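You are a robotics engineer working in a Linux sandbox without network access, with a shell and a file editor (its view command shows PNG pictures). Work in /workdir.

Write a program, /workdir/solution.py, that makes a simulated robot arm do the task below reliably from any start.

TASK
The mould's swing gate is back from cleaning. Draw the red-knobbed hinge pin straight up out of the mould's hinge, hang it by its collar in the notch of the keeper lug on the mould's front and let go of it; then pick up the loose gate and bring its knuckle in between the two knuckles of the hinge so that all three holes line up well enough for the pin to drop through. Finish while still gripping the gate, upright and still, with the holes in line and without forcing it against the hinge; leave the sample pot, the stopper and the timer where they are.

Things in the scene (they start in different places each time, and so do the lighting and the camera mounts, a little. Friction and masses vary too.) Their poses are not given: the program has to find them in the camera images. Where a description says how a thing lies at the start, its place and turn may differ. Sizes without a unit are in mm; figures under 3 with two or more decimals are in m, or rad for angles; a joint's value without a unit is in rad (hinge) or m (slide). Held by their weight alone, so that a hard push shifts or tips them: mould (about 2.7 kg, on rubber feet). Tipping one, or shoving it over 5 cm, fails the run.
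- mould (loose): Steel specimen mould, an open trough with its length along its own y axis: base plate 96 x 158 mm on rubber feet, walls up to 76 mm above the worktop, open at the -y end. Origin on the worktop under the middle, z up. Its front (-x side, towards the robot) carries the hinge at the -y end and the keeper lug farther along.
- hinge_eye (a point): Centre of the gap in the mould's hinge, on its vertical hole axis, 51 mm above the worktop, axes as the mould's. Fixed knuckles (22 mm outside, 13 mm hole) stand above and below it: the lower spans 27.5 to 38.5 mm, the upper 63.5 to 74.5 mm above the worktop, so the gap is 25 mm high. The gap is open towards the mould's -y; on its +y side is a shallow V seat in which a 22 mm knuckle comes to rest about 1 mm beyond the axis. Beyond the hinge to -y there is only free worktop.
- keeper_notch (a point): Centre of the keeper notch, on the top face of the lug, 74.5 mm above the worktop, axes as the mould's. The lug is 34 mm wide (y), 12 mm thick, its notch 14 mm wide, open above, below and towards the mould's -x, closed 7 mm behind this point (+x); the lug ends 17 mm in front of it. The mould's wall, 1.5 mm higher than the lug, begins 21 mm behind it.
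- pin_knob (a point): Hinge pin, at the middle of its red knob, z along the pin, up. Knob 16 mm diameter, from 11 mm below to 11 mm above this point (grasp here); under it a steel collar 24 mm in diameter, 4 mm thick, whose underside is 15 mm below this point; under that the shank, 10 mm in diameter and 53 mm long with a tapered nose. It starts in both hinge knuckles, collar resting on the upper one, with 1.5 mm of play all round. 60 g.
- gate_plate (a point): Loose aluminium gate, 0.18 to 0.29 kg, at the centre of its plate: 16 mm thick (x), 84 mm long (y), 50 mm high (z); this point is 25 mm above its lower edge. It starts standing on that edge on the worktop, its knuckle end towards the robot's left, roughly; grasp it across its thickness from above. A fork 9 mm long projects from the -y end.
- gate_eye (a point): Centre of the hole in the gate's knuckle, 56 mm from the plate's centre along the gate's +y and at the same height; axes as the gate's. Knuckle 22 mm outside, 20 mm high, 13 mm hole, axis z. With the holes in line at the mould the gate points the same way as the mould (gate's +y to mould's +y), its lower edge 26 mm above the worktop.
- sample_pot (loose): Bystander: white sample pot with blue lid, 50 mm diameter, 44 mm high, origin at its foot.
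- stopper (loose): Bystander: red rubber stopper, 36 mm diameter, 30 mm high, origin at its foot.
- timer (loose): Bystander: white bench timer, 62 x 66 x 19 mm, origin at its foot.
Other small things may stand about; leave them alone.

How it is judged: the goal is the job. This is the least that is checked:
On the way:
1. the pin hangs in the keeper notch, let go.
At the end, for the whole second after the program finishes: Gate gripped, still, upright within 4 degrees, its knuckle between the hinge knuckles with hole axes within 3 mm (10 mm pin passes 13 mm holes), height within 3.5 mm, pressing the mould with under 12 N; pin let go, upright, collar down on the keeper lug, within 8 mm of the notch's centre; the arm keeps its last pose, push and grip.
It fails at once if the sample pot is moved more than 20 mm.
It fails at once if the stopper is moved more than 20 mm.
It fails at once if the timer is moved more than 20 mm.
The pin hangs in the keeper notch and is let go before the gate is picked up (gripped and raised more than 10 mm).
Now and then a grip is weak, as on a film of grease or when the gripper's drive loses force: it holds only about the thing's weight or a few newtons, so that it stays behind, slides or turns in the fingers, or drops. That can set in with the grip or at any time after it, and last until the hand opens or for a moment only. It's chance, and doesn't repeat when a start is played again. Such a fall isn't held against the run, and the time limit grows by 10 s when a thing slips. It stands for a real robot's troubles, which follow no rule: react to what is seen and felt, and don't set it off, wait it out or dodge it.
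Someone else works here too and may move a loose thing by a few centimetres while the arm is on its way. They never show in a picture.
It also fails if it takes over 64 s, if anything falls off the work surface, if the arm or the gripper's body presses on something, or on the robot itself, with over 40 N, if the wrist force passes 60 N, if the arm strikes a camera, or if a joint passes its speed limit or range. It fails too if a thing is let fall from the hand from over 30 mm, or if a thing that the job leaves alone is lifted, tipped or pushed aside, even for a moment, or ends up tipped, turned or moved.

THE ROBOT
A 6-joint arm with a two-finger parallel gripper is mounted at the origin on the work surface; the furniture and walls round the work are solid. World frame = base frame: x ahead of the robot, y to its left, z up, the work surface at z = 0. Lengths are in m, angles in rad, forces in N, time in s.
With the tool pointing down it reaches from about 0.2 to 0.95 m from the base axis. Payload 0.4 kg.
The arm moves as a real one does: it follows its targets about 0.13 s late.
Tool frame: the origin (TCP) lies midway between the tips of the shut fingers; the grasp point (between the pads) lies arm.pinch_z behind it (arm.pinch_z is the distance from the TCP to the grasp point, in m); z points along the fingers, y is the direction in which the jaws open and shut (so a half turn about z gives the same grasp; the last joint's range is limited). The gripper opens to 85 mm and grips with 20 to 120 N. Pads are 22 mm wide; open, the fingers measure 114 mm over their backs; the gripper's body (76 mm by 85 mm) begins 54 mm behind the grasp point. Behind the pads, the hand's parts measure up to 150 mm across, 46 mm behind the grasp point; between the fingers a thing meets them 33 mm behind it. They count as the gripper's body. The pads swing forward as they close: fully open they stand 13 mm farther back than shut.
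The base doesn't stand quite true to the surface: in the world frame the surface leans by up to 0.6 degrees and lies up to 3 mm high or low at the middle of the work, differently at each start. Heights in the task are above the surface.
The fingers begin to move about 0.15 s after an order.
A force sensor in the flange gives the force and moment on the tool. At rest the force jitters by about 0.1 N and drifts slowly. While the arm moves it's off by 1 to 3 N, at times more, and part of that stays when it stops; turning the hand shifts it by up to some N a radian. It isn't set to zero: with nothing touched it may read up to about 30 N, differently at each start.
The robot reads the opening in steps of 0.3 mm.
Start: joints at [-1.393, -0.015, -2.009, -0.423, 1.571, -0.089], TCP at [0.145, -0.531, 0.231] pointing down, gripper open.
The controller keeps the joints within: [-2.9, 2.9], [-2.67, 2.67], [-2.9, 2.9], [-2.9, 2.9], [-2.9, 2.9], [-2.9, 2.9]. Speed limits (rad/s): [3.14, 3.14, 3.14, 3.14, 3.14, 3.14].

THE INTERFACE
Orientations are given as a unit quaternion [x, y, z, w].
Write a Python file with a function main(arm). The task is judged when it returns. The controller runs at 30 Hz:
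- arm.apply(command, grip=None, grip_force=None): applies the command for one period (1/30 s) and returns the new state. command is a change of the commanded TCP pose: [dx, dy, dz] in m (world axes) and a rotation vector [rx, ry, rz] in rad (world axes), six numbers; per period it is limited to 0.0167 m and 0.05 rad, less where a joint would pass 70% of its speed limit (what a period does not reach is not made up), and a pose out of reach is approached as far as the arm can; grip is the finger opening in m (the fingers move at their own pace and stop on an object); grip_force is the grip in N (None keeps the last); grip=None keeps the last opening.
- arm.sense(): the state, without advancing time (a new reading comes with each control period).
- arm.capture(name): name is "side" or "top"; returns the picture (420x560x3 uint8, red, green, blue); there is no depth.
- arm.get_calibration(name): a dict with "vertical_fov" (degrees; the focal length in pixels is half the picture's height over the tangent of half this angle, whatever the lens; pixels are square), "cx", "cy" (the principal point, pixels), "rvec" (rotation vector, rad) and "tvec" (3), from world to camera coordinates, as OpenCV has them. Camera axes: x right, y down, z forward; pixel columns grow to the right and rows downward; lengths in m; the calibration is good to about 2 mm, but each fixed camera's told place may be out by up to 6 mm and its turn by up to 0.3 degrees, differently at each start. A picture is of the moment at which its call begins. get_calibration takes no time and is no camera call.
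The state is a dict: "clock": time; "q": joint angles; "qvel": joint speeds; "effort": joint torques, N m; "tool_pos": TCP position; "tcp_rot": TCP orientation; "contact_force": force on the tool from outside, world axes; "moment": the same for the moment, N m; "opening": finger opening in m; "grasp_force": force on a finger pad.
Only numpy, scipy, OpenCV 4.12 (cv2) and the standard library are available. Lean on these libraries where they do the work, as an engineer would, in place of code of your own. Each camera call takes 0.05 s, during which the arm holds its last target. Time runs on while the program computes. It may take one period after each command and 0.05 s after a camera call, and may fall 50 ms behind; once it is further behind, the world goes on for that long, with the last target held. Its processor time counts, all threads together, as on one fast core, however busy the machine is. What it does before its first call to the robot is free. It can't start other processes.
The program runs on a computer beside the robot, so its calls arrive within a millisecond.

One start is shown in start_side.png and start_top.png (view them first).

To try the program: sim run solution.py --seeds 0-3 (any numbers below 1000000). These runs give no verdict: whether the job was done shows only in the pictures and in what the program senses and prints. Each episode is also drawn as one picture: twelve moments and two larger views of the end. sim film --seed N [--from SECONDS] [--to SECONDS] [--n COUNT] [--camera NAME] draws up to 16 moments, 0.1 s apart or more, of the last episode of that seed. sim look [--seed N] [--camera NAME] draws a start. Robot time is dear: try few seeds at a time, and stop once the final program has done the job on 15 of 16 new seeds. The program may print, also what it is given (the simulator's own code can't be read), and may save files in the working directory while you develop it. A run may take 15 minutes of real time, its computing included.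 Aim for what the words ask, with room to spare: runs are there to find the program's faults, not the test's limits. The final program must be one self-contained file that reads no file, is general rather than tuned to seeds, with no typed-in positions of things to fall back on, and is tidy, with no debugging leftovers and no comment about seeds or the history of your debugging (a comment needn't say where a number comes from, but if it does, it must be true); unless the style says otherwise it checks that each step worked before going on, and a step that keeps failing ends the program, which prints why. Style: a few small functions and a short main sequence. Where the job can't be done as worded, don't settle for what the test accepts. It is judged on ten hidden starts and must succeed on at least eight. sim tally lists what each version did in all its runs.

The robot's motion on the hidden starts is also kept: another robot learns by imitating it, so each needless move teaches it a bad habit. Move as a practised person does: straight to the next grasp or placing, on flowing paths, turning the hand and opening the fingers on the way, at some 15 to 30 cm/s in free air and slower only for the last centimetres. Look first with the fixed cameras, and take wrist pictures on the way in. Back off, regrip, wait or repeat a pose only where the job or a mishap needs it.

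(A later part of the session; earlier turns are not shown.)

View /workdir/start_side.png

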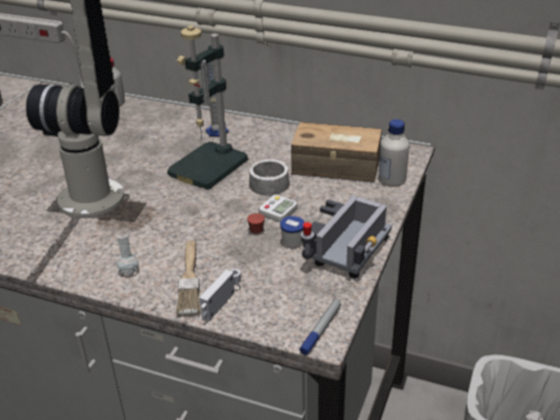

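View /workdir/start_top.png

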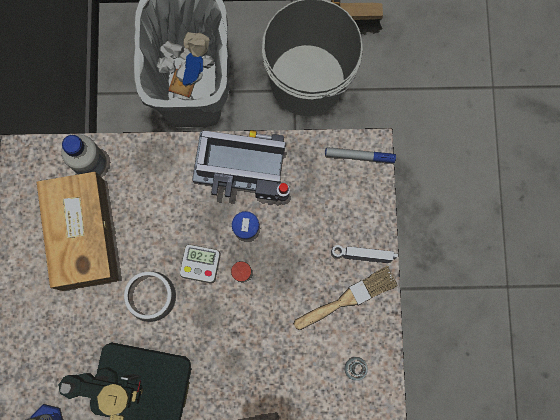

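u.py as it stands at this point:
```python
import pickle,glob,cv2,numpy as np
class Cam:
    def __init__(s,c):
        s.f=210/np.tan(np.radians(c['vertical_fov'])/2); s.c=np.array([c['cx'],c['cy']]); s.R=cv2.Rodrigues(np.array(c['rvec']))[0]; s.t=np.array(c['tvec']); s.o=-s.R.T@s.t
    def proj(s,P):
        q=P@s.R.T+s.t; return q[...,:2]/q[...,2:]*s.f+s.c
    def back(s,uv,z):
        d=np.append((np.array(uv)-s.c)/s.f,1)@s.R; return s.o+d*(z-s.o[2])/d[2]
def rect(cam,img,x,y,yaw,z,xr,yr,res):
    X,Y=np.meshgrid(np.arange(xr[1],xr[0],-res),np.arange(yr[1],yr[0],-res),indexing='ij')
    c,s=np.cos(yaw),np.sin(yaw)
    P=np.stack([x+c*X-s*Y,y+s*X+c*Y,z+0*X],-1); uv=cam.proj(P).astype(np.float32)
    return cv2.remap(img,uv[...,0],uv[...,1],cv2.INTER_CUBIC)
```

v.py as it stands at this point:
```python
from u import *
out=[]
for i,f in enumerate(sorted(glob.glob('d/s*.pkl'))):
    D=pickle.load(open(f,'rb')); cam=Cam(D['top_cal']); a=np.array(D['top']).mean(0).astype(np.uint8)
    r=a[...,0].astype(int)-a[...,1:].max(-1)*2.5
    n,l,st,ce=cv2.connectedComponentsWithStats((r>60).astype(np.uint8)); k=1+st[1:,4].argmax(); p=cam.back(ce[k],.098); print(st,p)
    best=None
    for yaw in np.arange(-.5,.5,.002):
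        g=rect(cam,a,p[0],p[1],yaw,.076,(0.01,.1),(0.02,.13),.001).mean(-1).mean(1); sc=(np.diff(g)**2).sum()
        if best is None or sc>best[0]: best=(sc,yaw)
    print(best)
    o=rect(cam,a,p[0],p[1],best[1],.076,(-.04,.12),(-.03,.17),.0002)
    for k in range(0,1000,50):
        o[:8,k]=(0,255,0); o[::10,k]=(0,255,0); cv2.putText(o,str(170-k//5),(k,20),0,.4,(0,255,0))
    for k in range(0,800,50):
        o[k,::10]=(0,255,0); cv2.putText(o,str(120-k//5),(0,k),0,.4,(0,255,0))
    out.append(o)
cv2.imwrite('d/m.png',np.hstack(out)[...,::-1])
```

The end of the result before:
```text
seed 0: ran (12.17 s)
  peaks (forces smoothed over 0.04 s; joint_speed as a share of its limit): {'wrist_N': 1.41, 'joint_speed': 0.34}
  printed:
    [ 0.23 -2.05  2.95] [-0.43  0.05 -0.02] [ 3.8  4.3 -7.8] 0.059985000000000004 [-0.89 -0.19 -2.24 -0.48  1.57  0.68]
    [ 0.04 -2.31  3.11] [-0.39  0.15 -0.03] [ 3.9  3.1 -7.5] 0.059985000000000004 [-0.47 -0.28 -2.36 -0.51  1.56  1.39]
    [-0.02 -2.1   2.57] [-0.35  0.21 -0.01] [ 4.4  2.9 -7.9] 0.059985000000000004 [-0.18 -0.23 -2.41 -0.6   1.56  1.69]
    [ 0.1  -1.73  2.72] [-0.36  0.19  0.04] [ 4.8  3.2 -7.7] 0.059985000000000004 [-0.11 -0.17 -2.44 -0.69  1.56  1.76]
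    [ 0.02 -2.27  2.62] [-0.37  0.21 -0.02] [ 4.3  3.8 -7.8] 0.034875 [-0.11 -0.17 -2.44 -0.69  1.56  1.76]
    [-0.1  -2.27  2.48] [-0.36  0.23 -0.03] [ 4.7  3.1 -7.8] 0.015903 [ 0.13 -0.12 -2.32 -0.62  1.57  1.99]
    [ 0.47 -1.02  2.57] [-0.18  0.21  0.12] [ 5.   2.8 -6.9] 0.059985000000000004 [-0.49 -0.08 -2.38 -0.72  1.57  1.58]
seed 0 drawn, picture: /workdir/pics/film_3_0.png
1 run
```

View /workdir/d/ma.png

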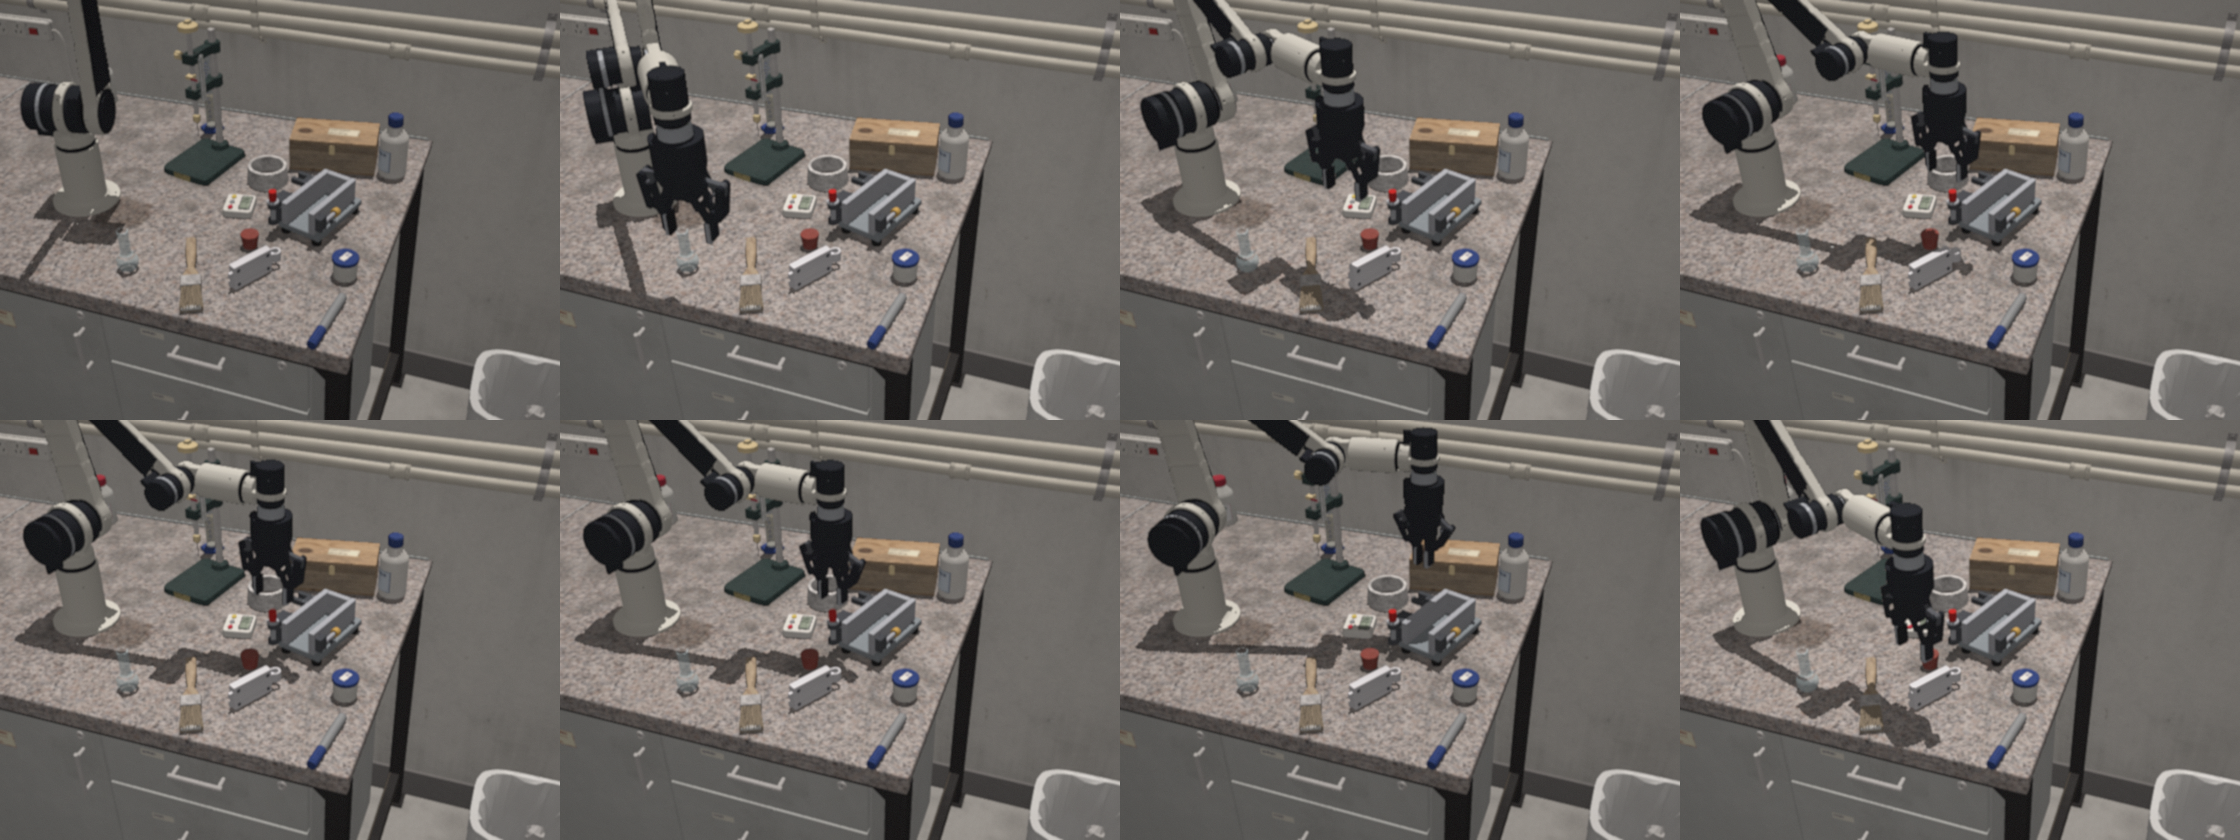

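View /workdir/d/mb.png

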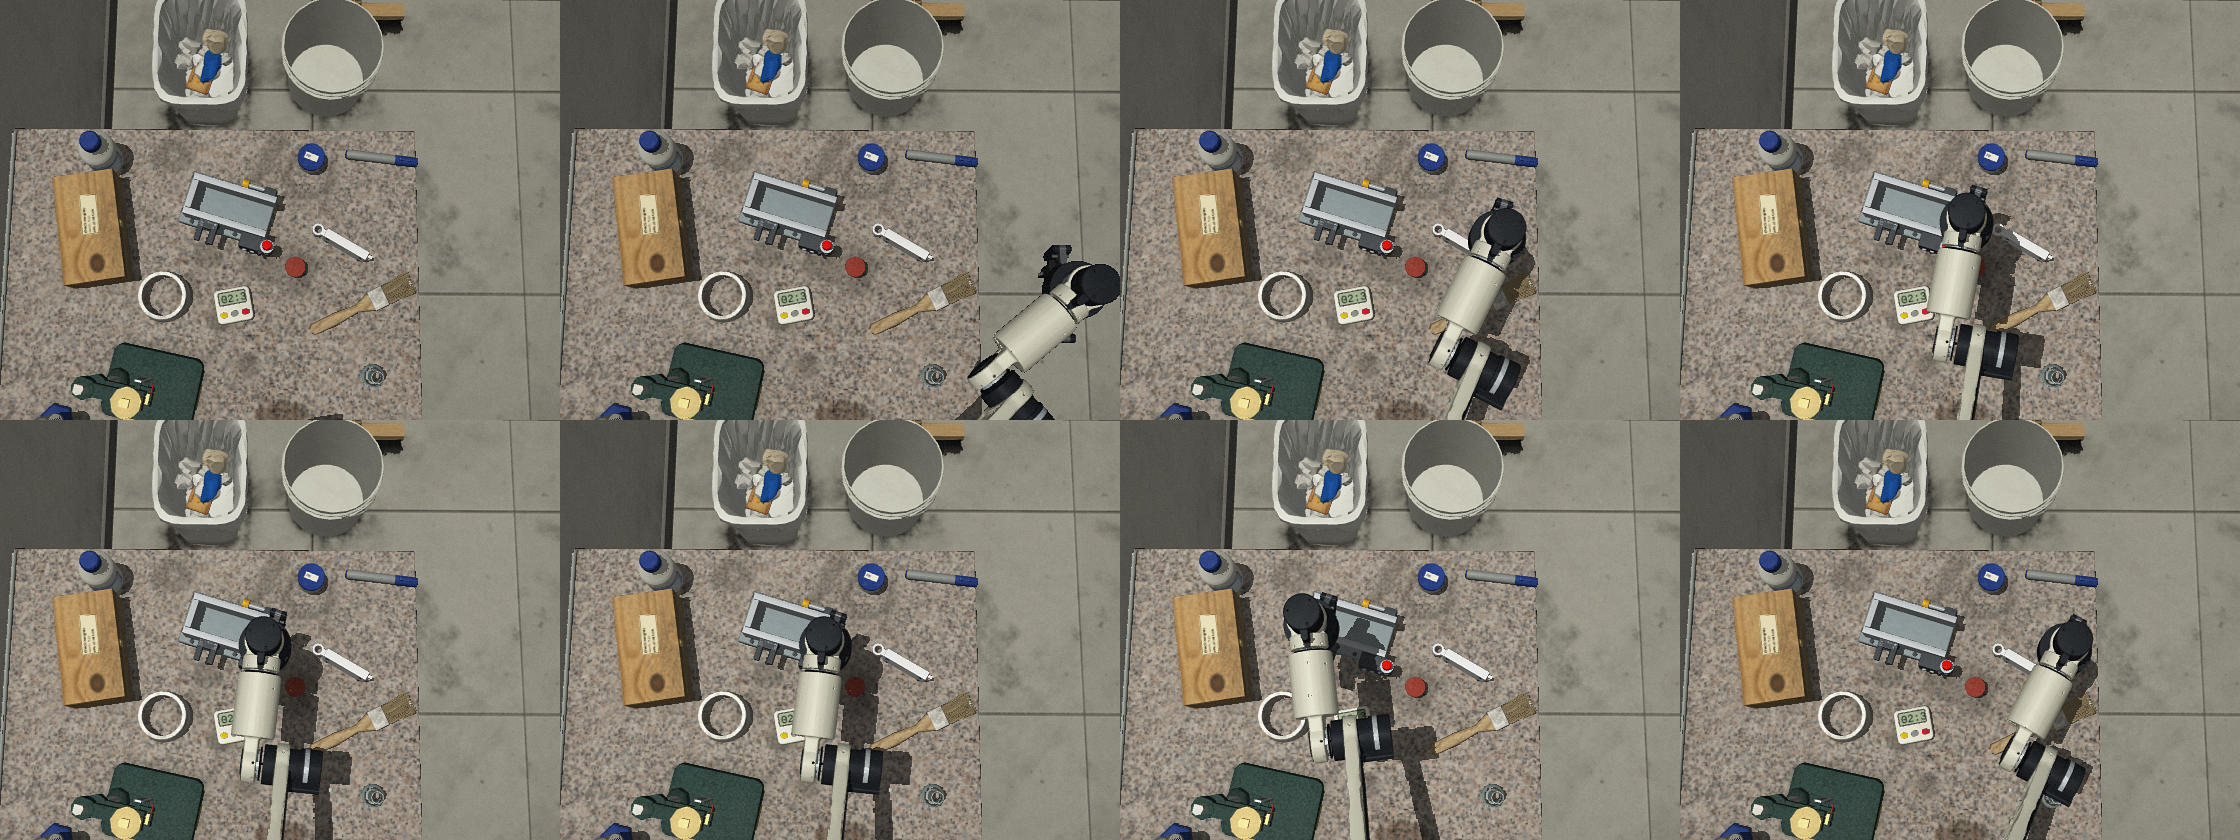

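```bash
cd /workdir; for s in $(seq 2 13); do f=$(sim look --seed $s --camera side | awk '{print $2}'); cp $f d/look_side_$s.png; done; python3 -c "
import cv2,numpy as np
I=[cv2.resize(cv2.imread(f'd/look_side_{s}.png')[150:320,200:410],None,fx=2.4,fy=2.4,interpolation=cv2.INTER_CUBIC) for s in range(2,14)]
cv2.imwrite('d/m.png',np.vstack([np.hstack(I[i:i+4]) for i in (0,4,8)]))"
cat > v.py <<'E'
from u import *
from scipy.spatial.transform import Rotation as Rot
cal,L,P=pickle.load(open('d/p2.pkl','rb')); cam=Cam(cal['side'])
out=[]
for k in (1,2,4,5,7):
    s,img,_=P[k]; R=Rot.from_quat(s['tcp_rot']).as_matrix(); p=s['tool_pos']
    Z,Y=np.meshgrid(np.arange(.33,-.03,-.0003),np.arange(-.07,.07,.0003),indexing='ij')
    v=cam.o-p; v[2]=0; v/=np.linalg.norm(v); e=np.cross([0,0,1],v); print(np.degrees(np.arctan2(R[1,1],R[0,1])),np.degrees(np.arctan2(e[1],e[0])),s['opening'])
    uv=cam.proj(p+Y[...,None]*e-Z[...,None]*R[:,2]).astype(np.float32)
    o=cv2.remap(img,uv[...,0],uv[...,1],cv2.INTER_CUBIC); o=(255*(o/255.)**.6).astype(np.uint8)
    for z in range(0,330,20): r=int((330-z)/.3); o[r,::8]=(0,255,0); cv2.putText(o,str(z),(0,r),0,.4,(0,255,0))
    for y in range(-60,70,20): o[::8,int((y+70)/.3)]=(0,255,0)
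    out.append(o)
cv2.imwrite('d/ma.png',np.hstack(out)[...,::-1])
cam=Cam(cal['top']); out=[]
for k in (1,2,3,4,6,7):
    s,_,img=P[k]; R=Rot.from_quat(s['tcp_rot']).as_matrix(); p=s['tool_pos']-R[:,2]*.33
    o=rect(cam,img,p[0],p[1],s['q'][0],p[2],(-.1,.08),(-.08,.08),.0003);o=(255*(o/255.)**.6).astype(np.uint8)
    for z in range(-80,80,20): r=int((80-z)/.3); o[r,::8]=(0,255,0); o[::8,min(r,533)]=(0,255,0); cv2.putText(o,str(z),(0,r),0,.4,(0,255,0))
    out.append(o[:600,:533])
cv2.imwrite('d/mb.png',np.vstack([np.hstack(out[:3]),np.hstack(out[3:])])[...,::-1])
E
python3 v.py
```

View /workdir/d/m.png

View /workdir/d/ma.png

View /workdir/d/mb.png

```text
179.98328944712145 35.315245610365174 0.059985000000000004
163.0121554534271 26.030980683468634 0.059985000000000004
163.08174539987778 21.48155651569001 0.059985000000000004
163.01792218765095 21.495229845691682 0.034875
151.46833647757833 25.43241739912841 0.059985000000000004
```

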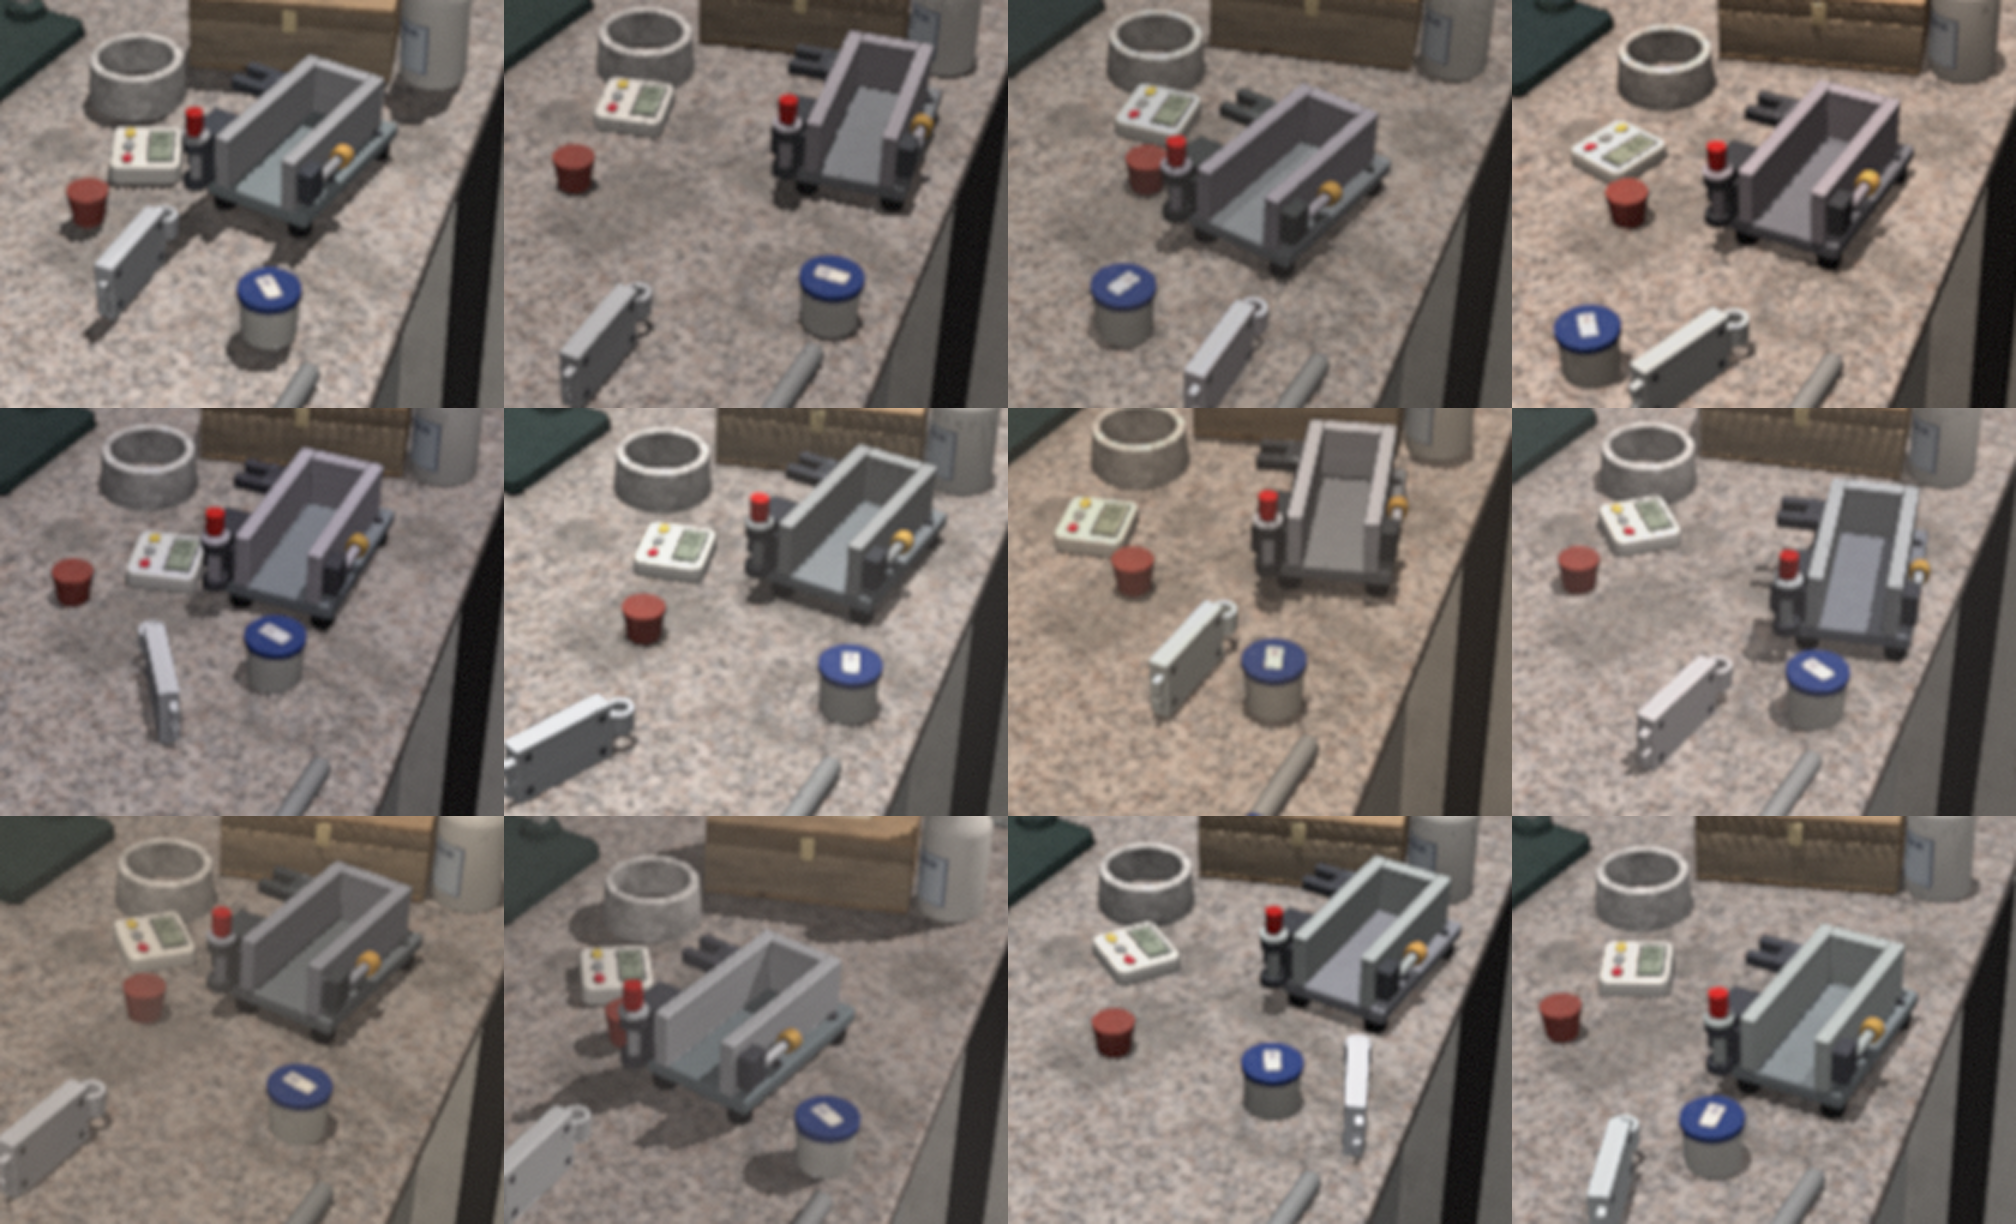

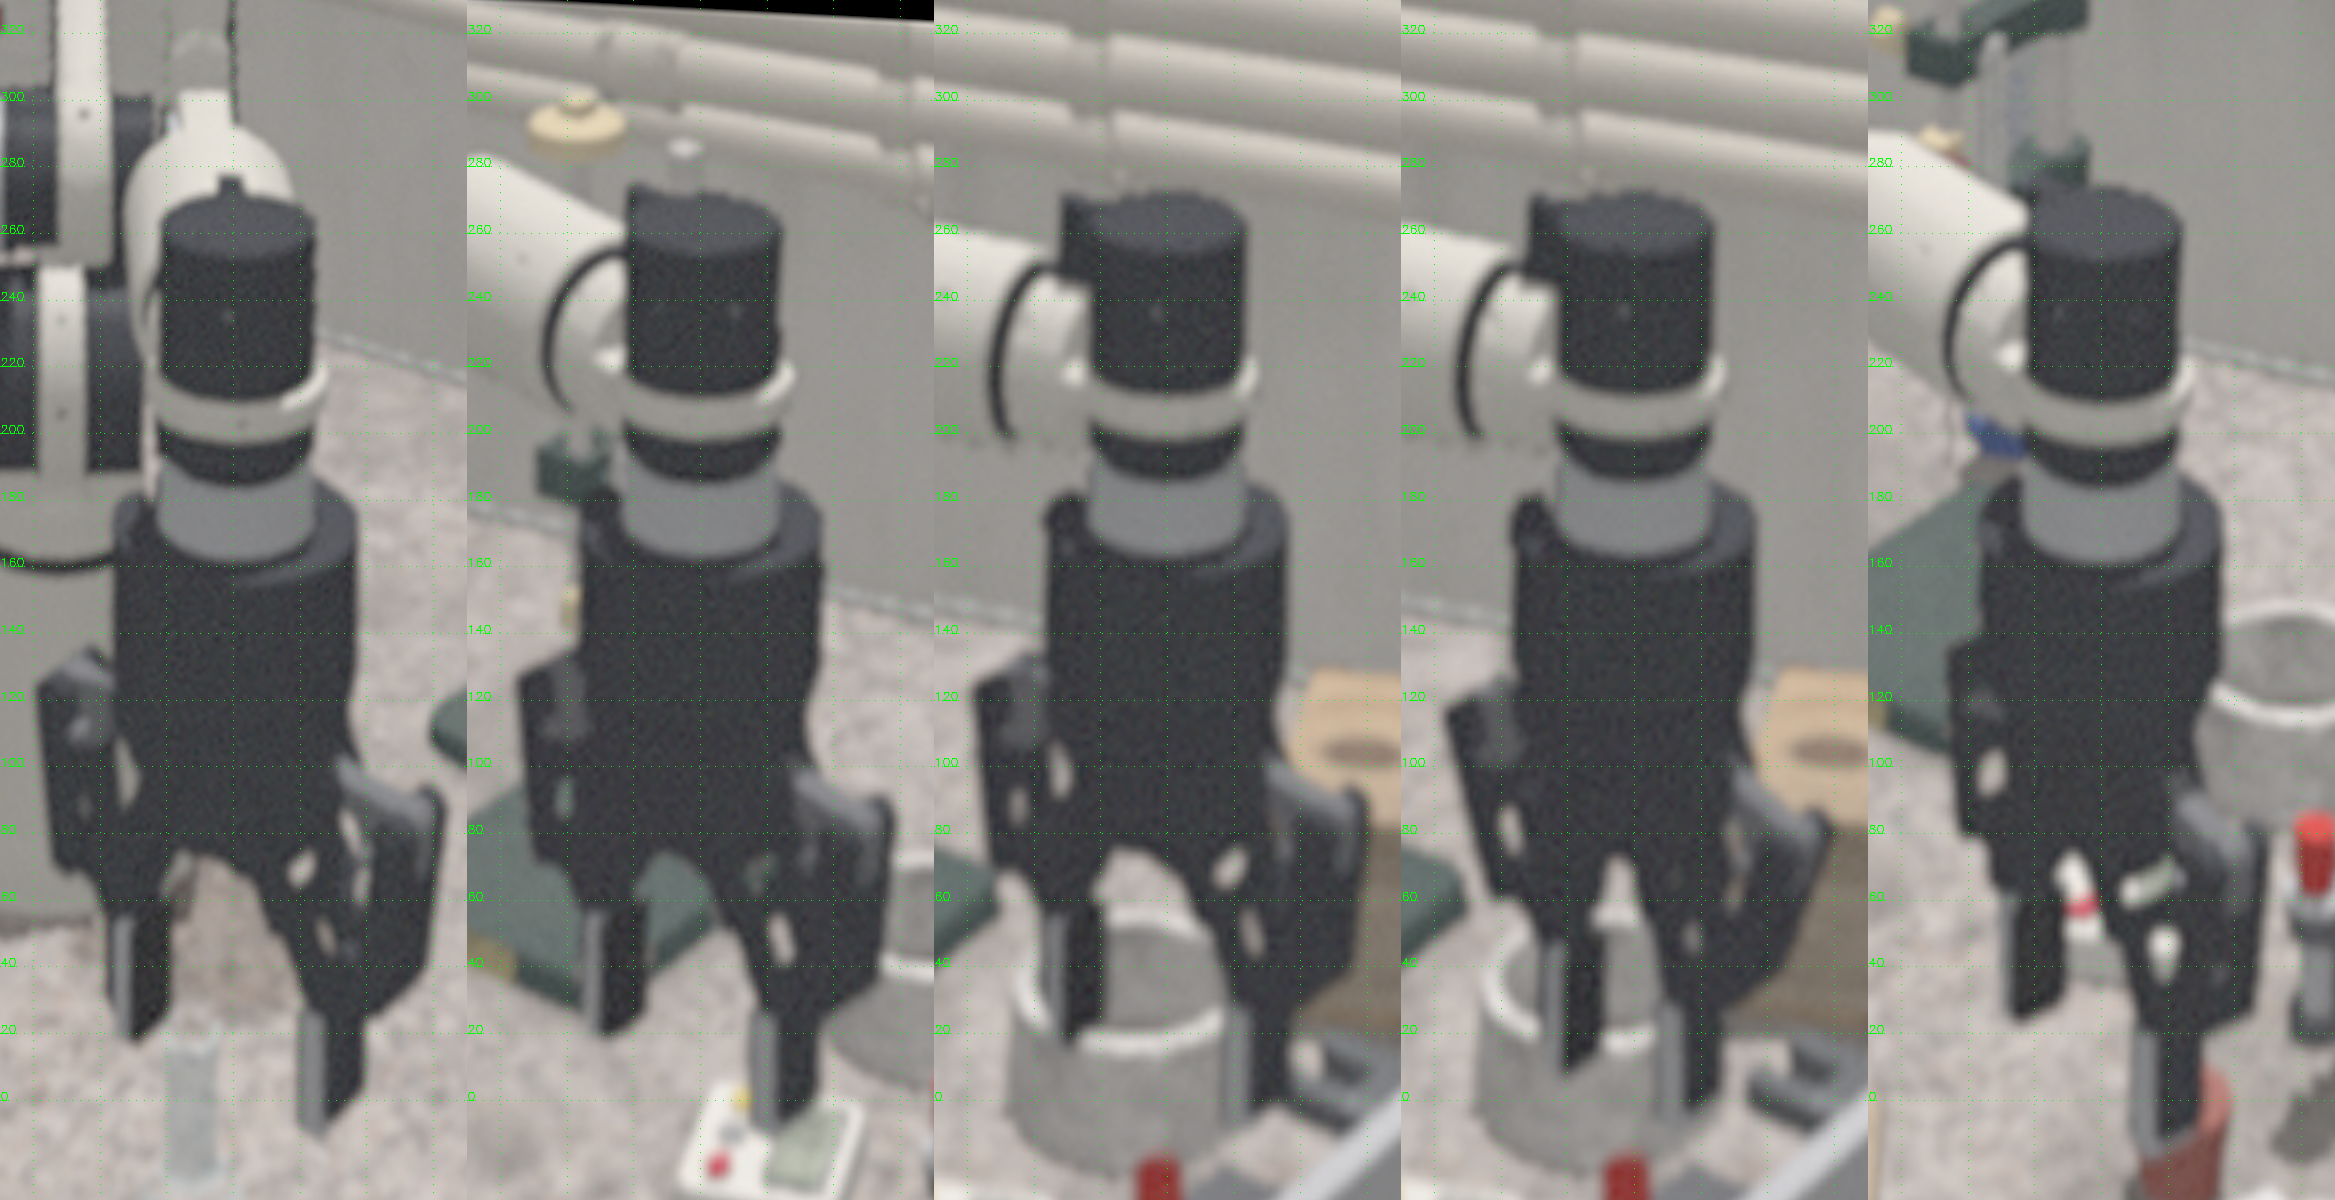

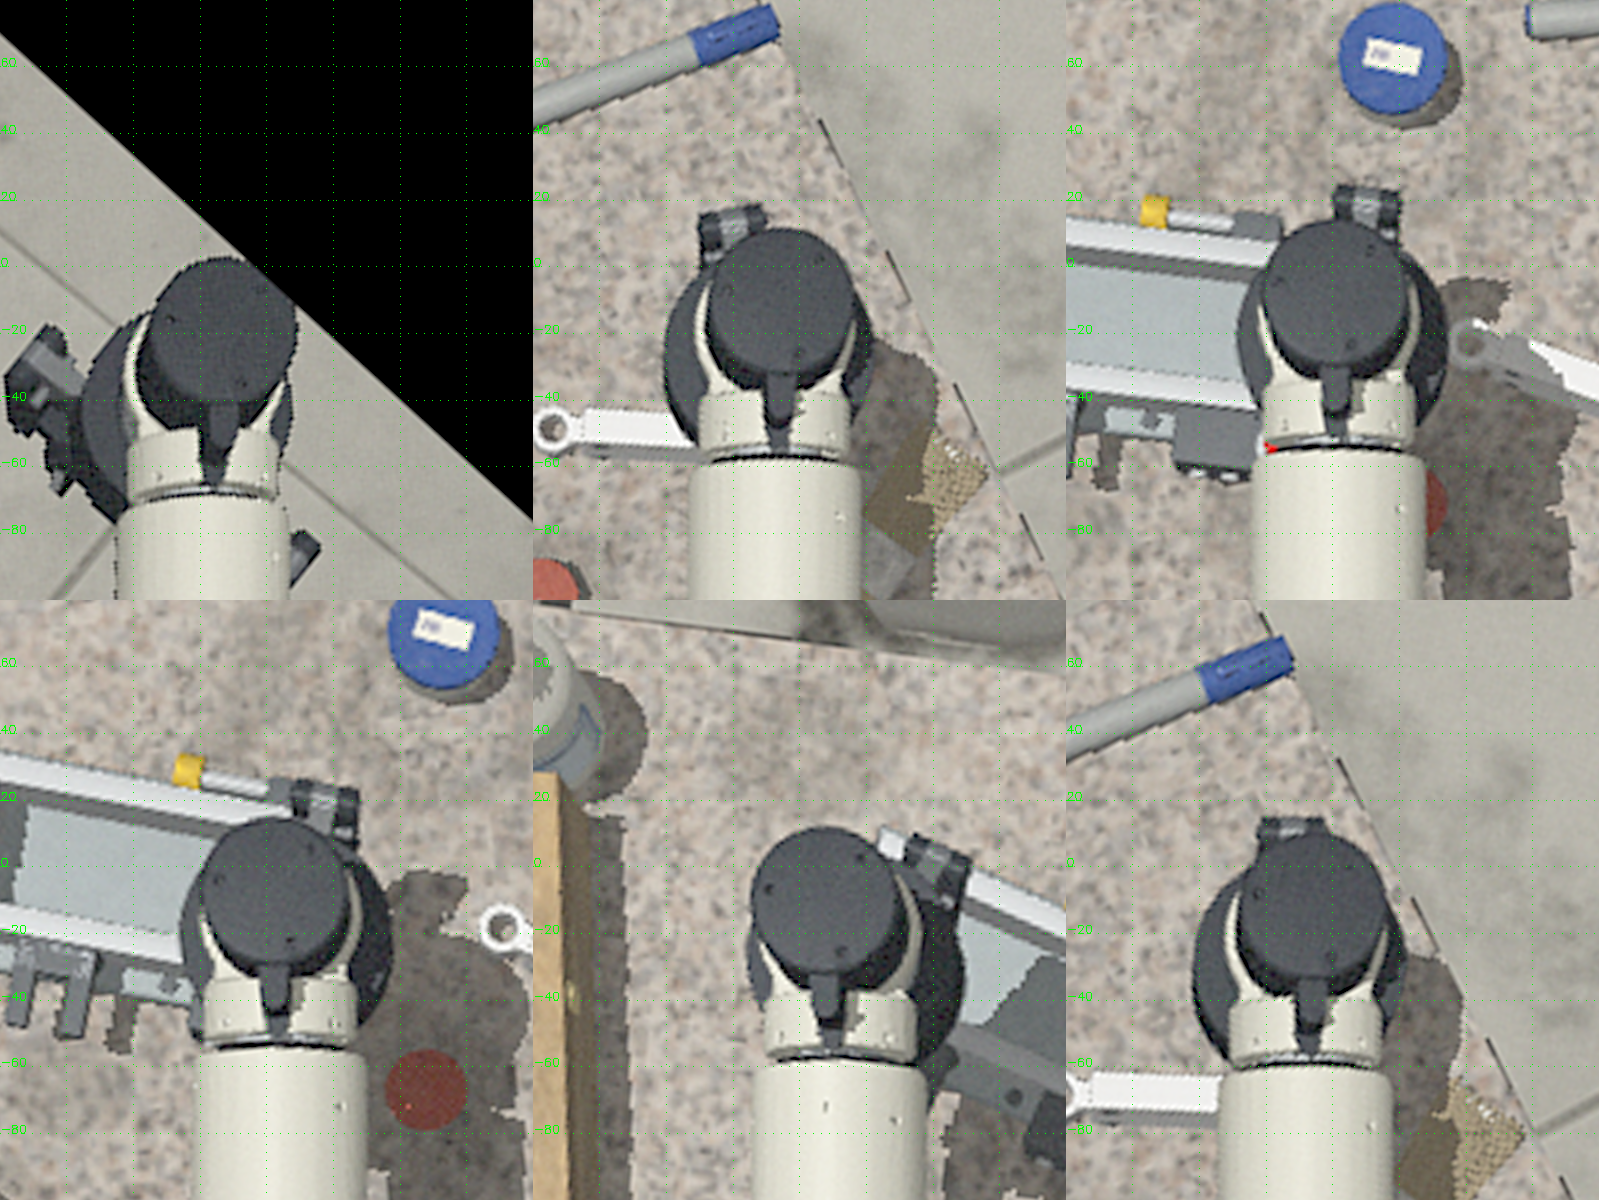

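```bash
cd /workdir; cat > v.py <<'E'
from u import *
np.set_printoptions(precision=2,suppress=True,linewidth=170)
cal,L,P=pickle.load(open('d/p2.pkl','rb'))
off=np.array([.145,-.531,.231])-P[0][0]['tool_pos']
C=np.array([c+off for s,c in L]);M=np.array([s['tool_pos'] for s,c in L])
for i in range(4,len(L),3):
    s=L[i][0]; print(i,round(s['clock'],3),(C[i]-C[i-1])*30e3,(M[i]-C[i-3])*1e3,(M[i]-C[i-4])*1e3,s['contact_force'],round(s['opening']*1e3,1))
E
python3 v.py
```

```text
4 0.267 [36.36 38.97 -5.64] [-0.22  2.48 -1.9 ] [-0.06  2.66 -1.93] [ 2.66  3.74 -7.39] 84.0
7 0.367 [ 85.32  91.45 -13.24] [-2.23  0.56 -0.19] [-1.01  1.86 -0.38] [ 1.62  4.28 -6.77] 70.9
10 0.467 [139.35 149.36 -21.63] [-2.48 -0.58  0.46] [0.36 2.47 0.02] [ 1.13  3.65 -8.21] 60.3
13 0.567 [188.55 202.08 -29.26] [-3.24 -1.86  0.71] [ 1.41  3.12 -0.01] [ 2.    4.56 -9.02] 60.0
16 0.667 [225.47 241.65 -34.99] [-4.23 -3.38  0.96] [ 2.05  3.36 -0.01] [ 1.64  4.1  -7.11] 60.0
19 0.767 [245.17 262.76 -38.05] [-5.07 -4.84  1.27] [2.44 3.22 0.1 ] [ 0.31  3.79 -5.55] 60.0
22 0.867 [245.17 262.76 -38.05] [-5.74 -5.96  1.44] [2.43 2.8  0.17] [ 2.14  3.22 -8.11] 60.0
25 0.967 [225.47 241.65 -34.99] [-6.05 -6.56  1.53] [2.12 2.2  0.26] [ 1.75  3.42 -8.62] 60.0
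28 1.067 [188.55 202.08 -29.26] [-4.53 -5.54  1.51] [2.99 2.51 0.35] [ 3.11  5.52 -7.35] 60.0
31 1.167 [139.35 149.36 -21.63] [-3.55 -4.44  1.41] [2.74 2.29 0.43] [ 4.76  5.04 -7.96] 60.0
34 1.267 [ 85.32  91.45 -13.24] [-2.94 -3.28  1.25] [1.7  1.7  0.53] [ 3.42  4.59 -7.3 ] 60.0
37 1.367 [36.36 38.97 -5.64] [-1.96 -1.77  1.02] [0.89 1.28 0.58] [ 3.41  5.98 -8.25] 60.0
40 1.467 [ 4.85  5.2  -0.75] [-0.84 -0.33  0.8 ] [0.37 0.97 0.61] [ 4.08  4.34 -7.51] 60.0
43 1.567 [0. 0. 0.] [-0.01  0.54  0.68] [0.15 0.72 0.65] [ 3.05  4.07 -7.56] 60.0
46 1.667 [0. 0. 0.] [0.33 0.82 0.64] [0.33 0.82 0.64] [ 3.79  4.21 -7.71] 60.0
49 1.767 [0. 0. 0.] [0.25 0.72 0.66] [0.25 0.72 0.66] [ 3.62  4.1  -7.95] 60.0
52 1.867 [0. 0. 0.] [0.2  0.68 0.65] [0.2  0.68 0.65] [ 3.78  4.18 -7.72] 60.0
55 2.067 [ 2.88  7.4  -0.82] [0.15 0.62 0.63] [0.15 0.62 0.63] [ 3.92  4.12 -8.05] 60.0
58 2.167 [20.97 53.93 -5.99] [-0.07  0.49  0.42] [0.03 0.74 0.39] [ 3.67  4.33 -8.06] 60.0
61 2.267 [ 47.6  122.41 -13.6 ] [-2.62 -1.87 -0.12] [-1.92 -0.08 -0.32] [-1.02  0.64 -7.11] 60.0
64 2.367 [ 74.67 192.   -21.33] [-2.41 -2.57  0.  ] [-0.83  1.51 -0.45] [ 2.43  2.53 -8.51] 60.0
67 2.467 [ 96.08 247.07 -27.45] [-2.7  -4.16  0.24] [-0.21  2.24 -0.47] [ 3.51  3.44 -7.43] 60.0
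70 2.567 [107.81 277.22 -30.8 ] [-3.03 -5.95  0.5 ] [ 0.17  2.29 -0.42] [ 4.15  2.98 -6.98] 60.0
73 2.667 [107.81 277.22 -30.8 ] [-3.22 -7.38  0.68] [ 0.37  1.86 -0.35] [ 3.78  3.77 -7.94] 60.0
76 2.767 [ 96.08 247.07 -27.45] [-2.9  -7.72  0.77] [ 0.69  1.52 -0.26] [ 5.07  5.12 -8.86] 60.0
79 2.867 [ 74.67 192.   -21.33] [-1.74 -5.81  0.78] [ 1.46  2.43 -0.14] [ 6.54  6.01 -7.25] 60.0
82 2.967 [ 47.6  122.41 -13.6 ] [-1.9  -5.36  0.64] [ 0.59  1.04 -0.07] [ 4.99  4.27 -7.1 ] 60.0
85 3.067 [20.97 53.93 -5.99] [-1.61 -3.9   0.53] [-0.02  0.18  0.08] [ 5.53  4.02 -7.66] 60.0
88 3.167 [ 2.88  7.4  -0.82] [-1.   -2.06  0.74] [-0.3  -0.26  0.54] [ 4.73  3.46 -8.35] 60.0
91 3.267 [0. 0. 0.] [-0.39 -0.42  0.82] [-0.29 -0.17  0.79] [ 4.91  3.29 -6.81] 60.0
94 3.367 [0. 0. 0.] [-0.03  0.34  0.87] [-0.03  0.34  0.87] [ 4.21  2.58 -7.2 ] 60.0
97 3.467 [0. 0. 0.] [-0.    0.4   0.88] [-0.    0.4   0.88] [ 3.94  3.18 -7.42] 60.0
100 3.567 [0. 0. 0.] [0.02 0.38 0.89] [0.02 0.38 0.89] [ 4.13  2.99 -7.11] 60.0
103 3.767 [ 1.71  8.57 -2.09] [-0.04  0.37  0.52] [-0.04  0.37  0.52] [ 4.14  3.04 -7.57] 60.0
106 3.867 [ 11.96  60.07 -14.65] [-0.05  0.34  0.4 ] [0.   0.63 0.33] [ 4.16  2.76 -7.58] 60.0
109 3.967 [ 25.83 129.68 -31.63] [-0.91 -1.99  0.48] [-0.51  0.01 -0.  ] [ 3.92  2.68 -7.73] 60.0
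112 4.067 [ 38.02 190.86 -46.55] [-0.87 -2.67  0.66] [-0.    1.65 -0.39] [ 4.43  2.49 -6.4 ] 60.0
115 4.167 [ 44.99 225.87 -55.09] [-0.88 -3.98  1.11] [ 0.39  2.38 -0.44] [ 4.19  1.86 -7.68] 60.0
118 4.267 [ 44.99 225.87 -55.09] [-1.02 -5.42  1.45] [ 0.48  2.11 -0.39] [ 4.91  2.   -7.52] 60.0
121 4.367 [ 38.02 190.86 -46.55] [-0.92 -5.68  1.65] [ 0.58  1.85 -0.19] [ 3.57  3.   -8.27] 60.0
124 4.467 [ 25.83 129.68 -31.63] [-0.66 -3.42  1.57] [0.61 2.94 0.02] [ 5.47  6.86 -7.82] 60.0
127 4.567 [ 11.96  60.07 -14.65] [-0.8  -2.82  1.31] [0.06 1.5  0.25] [ 5.31  3.5  -8.21] 60.0
130 4.667 [ 1.71  8.57 -2.09] [-0.68 -1.36  0.92] [-0.28  0.64  0.43] [ 4.42  3.18 -8.48] 60.0
133 4.767 [0. 0. 0.] [-0.32 -0.01  0.59] [-0.26  0.27  0.52] [ 4.42  2.84 -7.83] 60.0
136 4.867 [0. 0. 0.] [-0.08  0.65  0.39] [-0.08  0.65  0.39] [ 4.47  2.82 -7.6 ] 60.0
139 4.967 [0. 0. 0.] [-0.03  0.6   0.35] [-0.03  0.6   0.35] [ 4.57  3.06 -7.69] 60.0
142 5.067 [0. 0. 0.] [-0.04  0.56  0.33] [-0.04  0.56  0.33] [ 4.44  2.86 -7.87] 60.0
145 5.267 [ 0.    5.8  -4.84] [-0.03  0.53  0.34] [-0.03  0.53  0.34] [ 4.57  2.8  -7.65] 60.0
148 5.367 [  0.    36.44 -30.37] [0.14 0.36 0.36] [0.14 0.55 0.2 ] [ 4.6   2.99 -7.33] 60.0
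151 5.467 [  0.    67.68 -56.4 ] [ 0.14 -1.15  0.63] [ 0.14  0.06 -0.39] [ 4.3   2.95 -7.  ] 60.0
154 5.567 [  0.    80.24 -66.86] [ 0.01 -2.52  1.18] [ 0.01 -0.27 -0.7 ] [ 4.33  2.34 -6.86] 60.0
157 5.667 [  0.    67.68 -56.4 ] [-0.05 -2.38  1.59] [-0.05  0.29 -0.64] [ 6.    2.8  -6.61] 60.0
160 5.767 [  0.    36.44 -30.37] [-0.11 -1.11  1.71] [-0.11  1.15 -0.17] [ 4.77  2.98 -7.46] 60.0
163 5.867 [ 0.    5.8  -4.84] [-0.26  0.18  1.35] [-0.26  1.39  0.34] [ 5.28  2.9  -7.34] 60.0
166 5.967 [0. 0. 0.] [-0.18  0.85  0.78] [-0.18  1.04  0.62] [ 5.13  2.61 -7.08] 60.0
169 6.067 [0. 0. 0.] [-0.01  1.06  0.48] [-0.01  1.06  0.48] [ 4.88  3.29 -7.25] 60.0
172 6.167 [0. 0. 0.] [0.08 0.98 0.47] [0.08 0.98 0.47] [ 4.59  3.36 -7.49] 60.0
175 6.267 [0. 0. 0.] [0.05 0.97 0.44] [0.05 0.97 0.44] [ 4.9   2.96 -7.75] 60.0
178 6.467 [ 0. -0.  0.] [0.02 0.94 0.38] [0.02 0.94 0.38] [ 4.79  3.33 -7.46] 60.0
181 6.567 [ 0. -0.  0.] [0.01 0.85 0.38] [0.01 0.85 0.38] [ 4.82  3.07 -7.77] 58.6
184 6.667 [0. 0. 0.] [0.   0.72 0.37] [0.   0.72 0.37] [ 5.02  3.33 -7.7 ] 44.4
187 6.767 [0. 0. 0.] [0.01 0.58 0.39] [0.01 0.58 0.39] [ 4.8   3.43 -7.74] 35.2
190 6.867 [0. 0. 0.] [-0.01  0.48  0.35] [-0.01  0.48  0.35] [ 4.63  3.73 -7.79] 34.9
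193 6.967 [0. 0. 0.] [0.01 0.43 0.38] [0.01 0.43 0.38] [ 4.42  3.59 -7.69] 34.9
196 7.067 [0. 0. 0.] [-0.    0.43  0.36] [-0.    0.43  0.36] [ 4.61  3.67 -7.69] 34.9
199 7.167 [0. 0. 0.] [-0.01  0.41  0.36] [-0.01  0.41  0.36] [ 4.6   3.79 -7.61] 34.9
202 7.267 [0. 0. 0.] [-0.01  0.41  0.34] [-0.01  0.41  0.34] [ 4.35  3.8  -7.79] 34.9
205 7.467 [ 4.41 18.54  4.41] [-0.    0.4   0.37] [-0.    0.4   0.37] [ 4.69  3.46 -7.74] 34.9
208 7.567 [16.82 70.64 16.82] [-0.24 -0.31  0.03] [-0.09  0.31  0.18] [ 4.95  3.8  -7.64] 29.0
211 7.667 [ 30.91 129.82  30.91] [-1.74 -2.71 -1.51] [-1.18 -0.36 -0.95] [ 4.46  3.49 -8.68] 16.5
214 7.767 [ 41.88 175.9   41.88] [-1.99 -3.34 -1.91] [-0.96  0.99 -0.87] [ 4.61  3.09 -7.88] 15.9
217 7.867 [ 46.74 196.29  46.74] [-1.65 -4.4  -1.67] [-0.26  1.47 -0.27] [ 5.07  2.96 -7.01] 15.9
220 7.967 [ 44.28 185.96  44.28] [-1.7  -5.5  -1.84] [-0.14  1.04 -0.28] [ 4.45  2.7  -7.26] 15.9
223 8.067 [ 35.1  147.41  35.1 ] [-1.79 -4.62 -1.9 ] [-0.31  1.58 -0.42] [ 4.07  4.53 -7.57] 15.9
226 8.167 [21.6  90.73 21.6 ] [-2.02 -3.01 -1.78] [-0.85  1.9  -0.61] [ 3.83  2.72 -7.34] 15.9
229 8.267 [ 7.99 33.57  7.99] [-1.81 -2.13 -1.45] [-1.09  0.9  -0.73] [ 4.65  3.68 -7.59] 15.9
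232 8.367 [0.26 1.11 0.26] [-1.22 -1.02 -0.79] [-0.95  0.09 -0.52] [ 4.65  2.5  -7.61] 15.9
235 8.467 [0. 0. 0.] [-0.68  0.15 -0.29] [-0.67  0.18 -0.28] [ 4.39  3.05 -7.41] 15.9
238 8.567 [0. 0. 0.] [-0.4   0.44 -0.05] [-0.4   0.44 -0.05] [ 4.83  3.25 -7.54] 15.9
241 8.667 [0. 0. 0.] [-0.24  0.43  0.09] [-0.24  0.43  0.09] [ 4.5   2.82 -7.76] 15.9
244 8.767 [0. 0. 0.] [-0.14  0.41  0.21] [-0.14  0.41  0.21] [ 4.74  3.08 -7.79] 15.9
247 8.967 [ -1.64 -15.46  -1.67] [-0.07  0.38  0.28] [-0.07  0.38  0.28] [ 4.47  3.02 -7.53] 15.9
250 9.067 [ -6.8  -64.08  -6.91] [0.12 0.69 0.36] [0.06 0.17 0.31] [ 4.13  2.98 -7.59] 22.0
253 9.167 [ -13.85 -130.53  -14.09] [1.24 1.39 1.01] [ 1.01 -0.75  0.78] [ 5.2   4.16 -7.22] 36.8
256 9.267 [ -21.35 -201.21  -21.71] [1.21 2.36 0.99] [ 0.75 -1.99  0.52] [ 5.36  4.5  -6.69] 51.6
259 9.367 [ -28.13 -265.12  -28.61] [1.24 3.69 1.  ] [ 0.53 -3.02  0.28] [ 5.03  4.49 -7.88] 60.0
262 9.467 [ -33.31 -313.93  -33.88] [1.57 5.29 1.19] [ 0.63 -3.55  0.23] [ 5.7   3.09 -7.55] 60.0
265 9.567 [ -36.28 -341.92  -36.9 ] [2.01 6.8  1.43] [ 0.9  -3.67  0.3 ] [ 5.29  3.51 -7.16] 60.0
268 9.667 [ -36.72 -346.01  -37.34] [2.31 7.96 1.56] [ 1.1  -3.44  0.33] [ 5.19  2.35 -6.06] 60.0
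271 9.767 [ -34.57 -325.78  -35.16] [2.64 8.65 2.55] [ 1.41 -2.88  1.3 ] [ 4.24  3.8  -6.87] 60.0
274 9.867 [ -30.07 -283.41  -30.58] [2.67 8.5  3.06] [ 1.52 -2.36  1.89] [ 4.55  2.85 -8.14] 60.0
277 9.967 [ -23.74 -223.73  -24.14] [0.36 5.88 1.76] [-0.64 -3.57  0.74] [ 1.87 -0.5  -8.58] 60.0
280 10.067 [ -16.36 -154.22  -16.64] [-1.28  5.67  0.28] [-2.07 -1.78 -0.53] [ 5.72  3.02 -8.51] 60.0
283 10.167 [ -9.02 -84.97  -9.17] [-1.78  4.29  0.13] [-2.32 -0.85 -0.43] [ 5.05  3.26 -8.35] 60.0
286 10.267 [ -3.05 -28.74  -3.1 ] [-1.92  2.77  0.02] [-2.22 -0.07 -0.29] [ 4.79  1.73 -8.11] 60.0
289 10.367 [-0.09 -0.88 -0.1 ] [-1.37  1.48  0.16] [-1.47  0.52  0.06] [ 4.95  2.06 -7.29] 60.0
292 10.467 [0. 0. 0.] [-0.92  0.51  0.17] [-0.92  0.48  0.17] [ 5.73  3.53 -7.54] 60.0
295 10.567 [0. 0. 0.] [-0.37  0.66  0.19] [-0.37  0.66  0.19] [ 5.19  2.81 -7.48] 60.0
298 10.667 [0. 0. 0.] [0.11 1.23 0.24] [0.11 1.23 0.24] [ 5.8   2.63 -7.05] 60.0
301 10.767 [0. 0. 0.] [0.44 1.66 0.3 ] [0.44 1.66 0.3 ] [ 5.04  2.8  -6.88] 60.0
```

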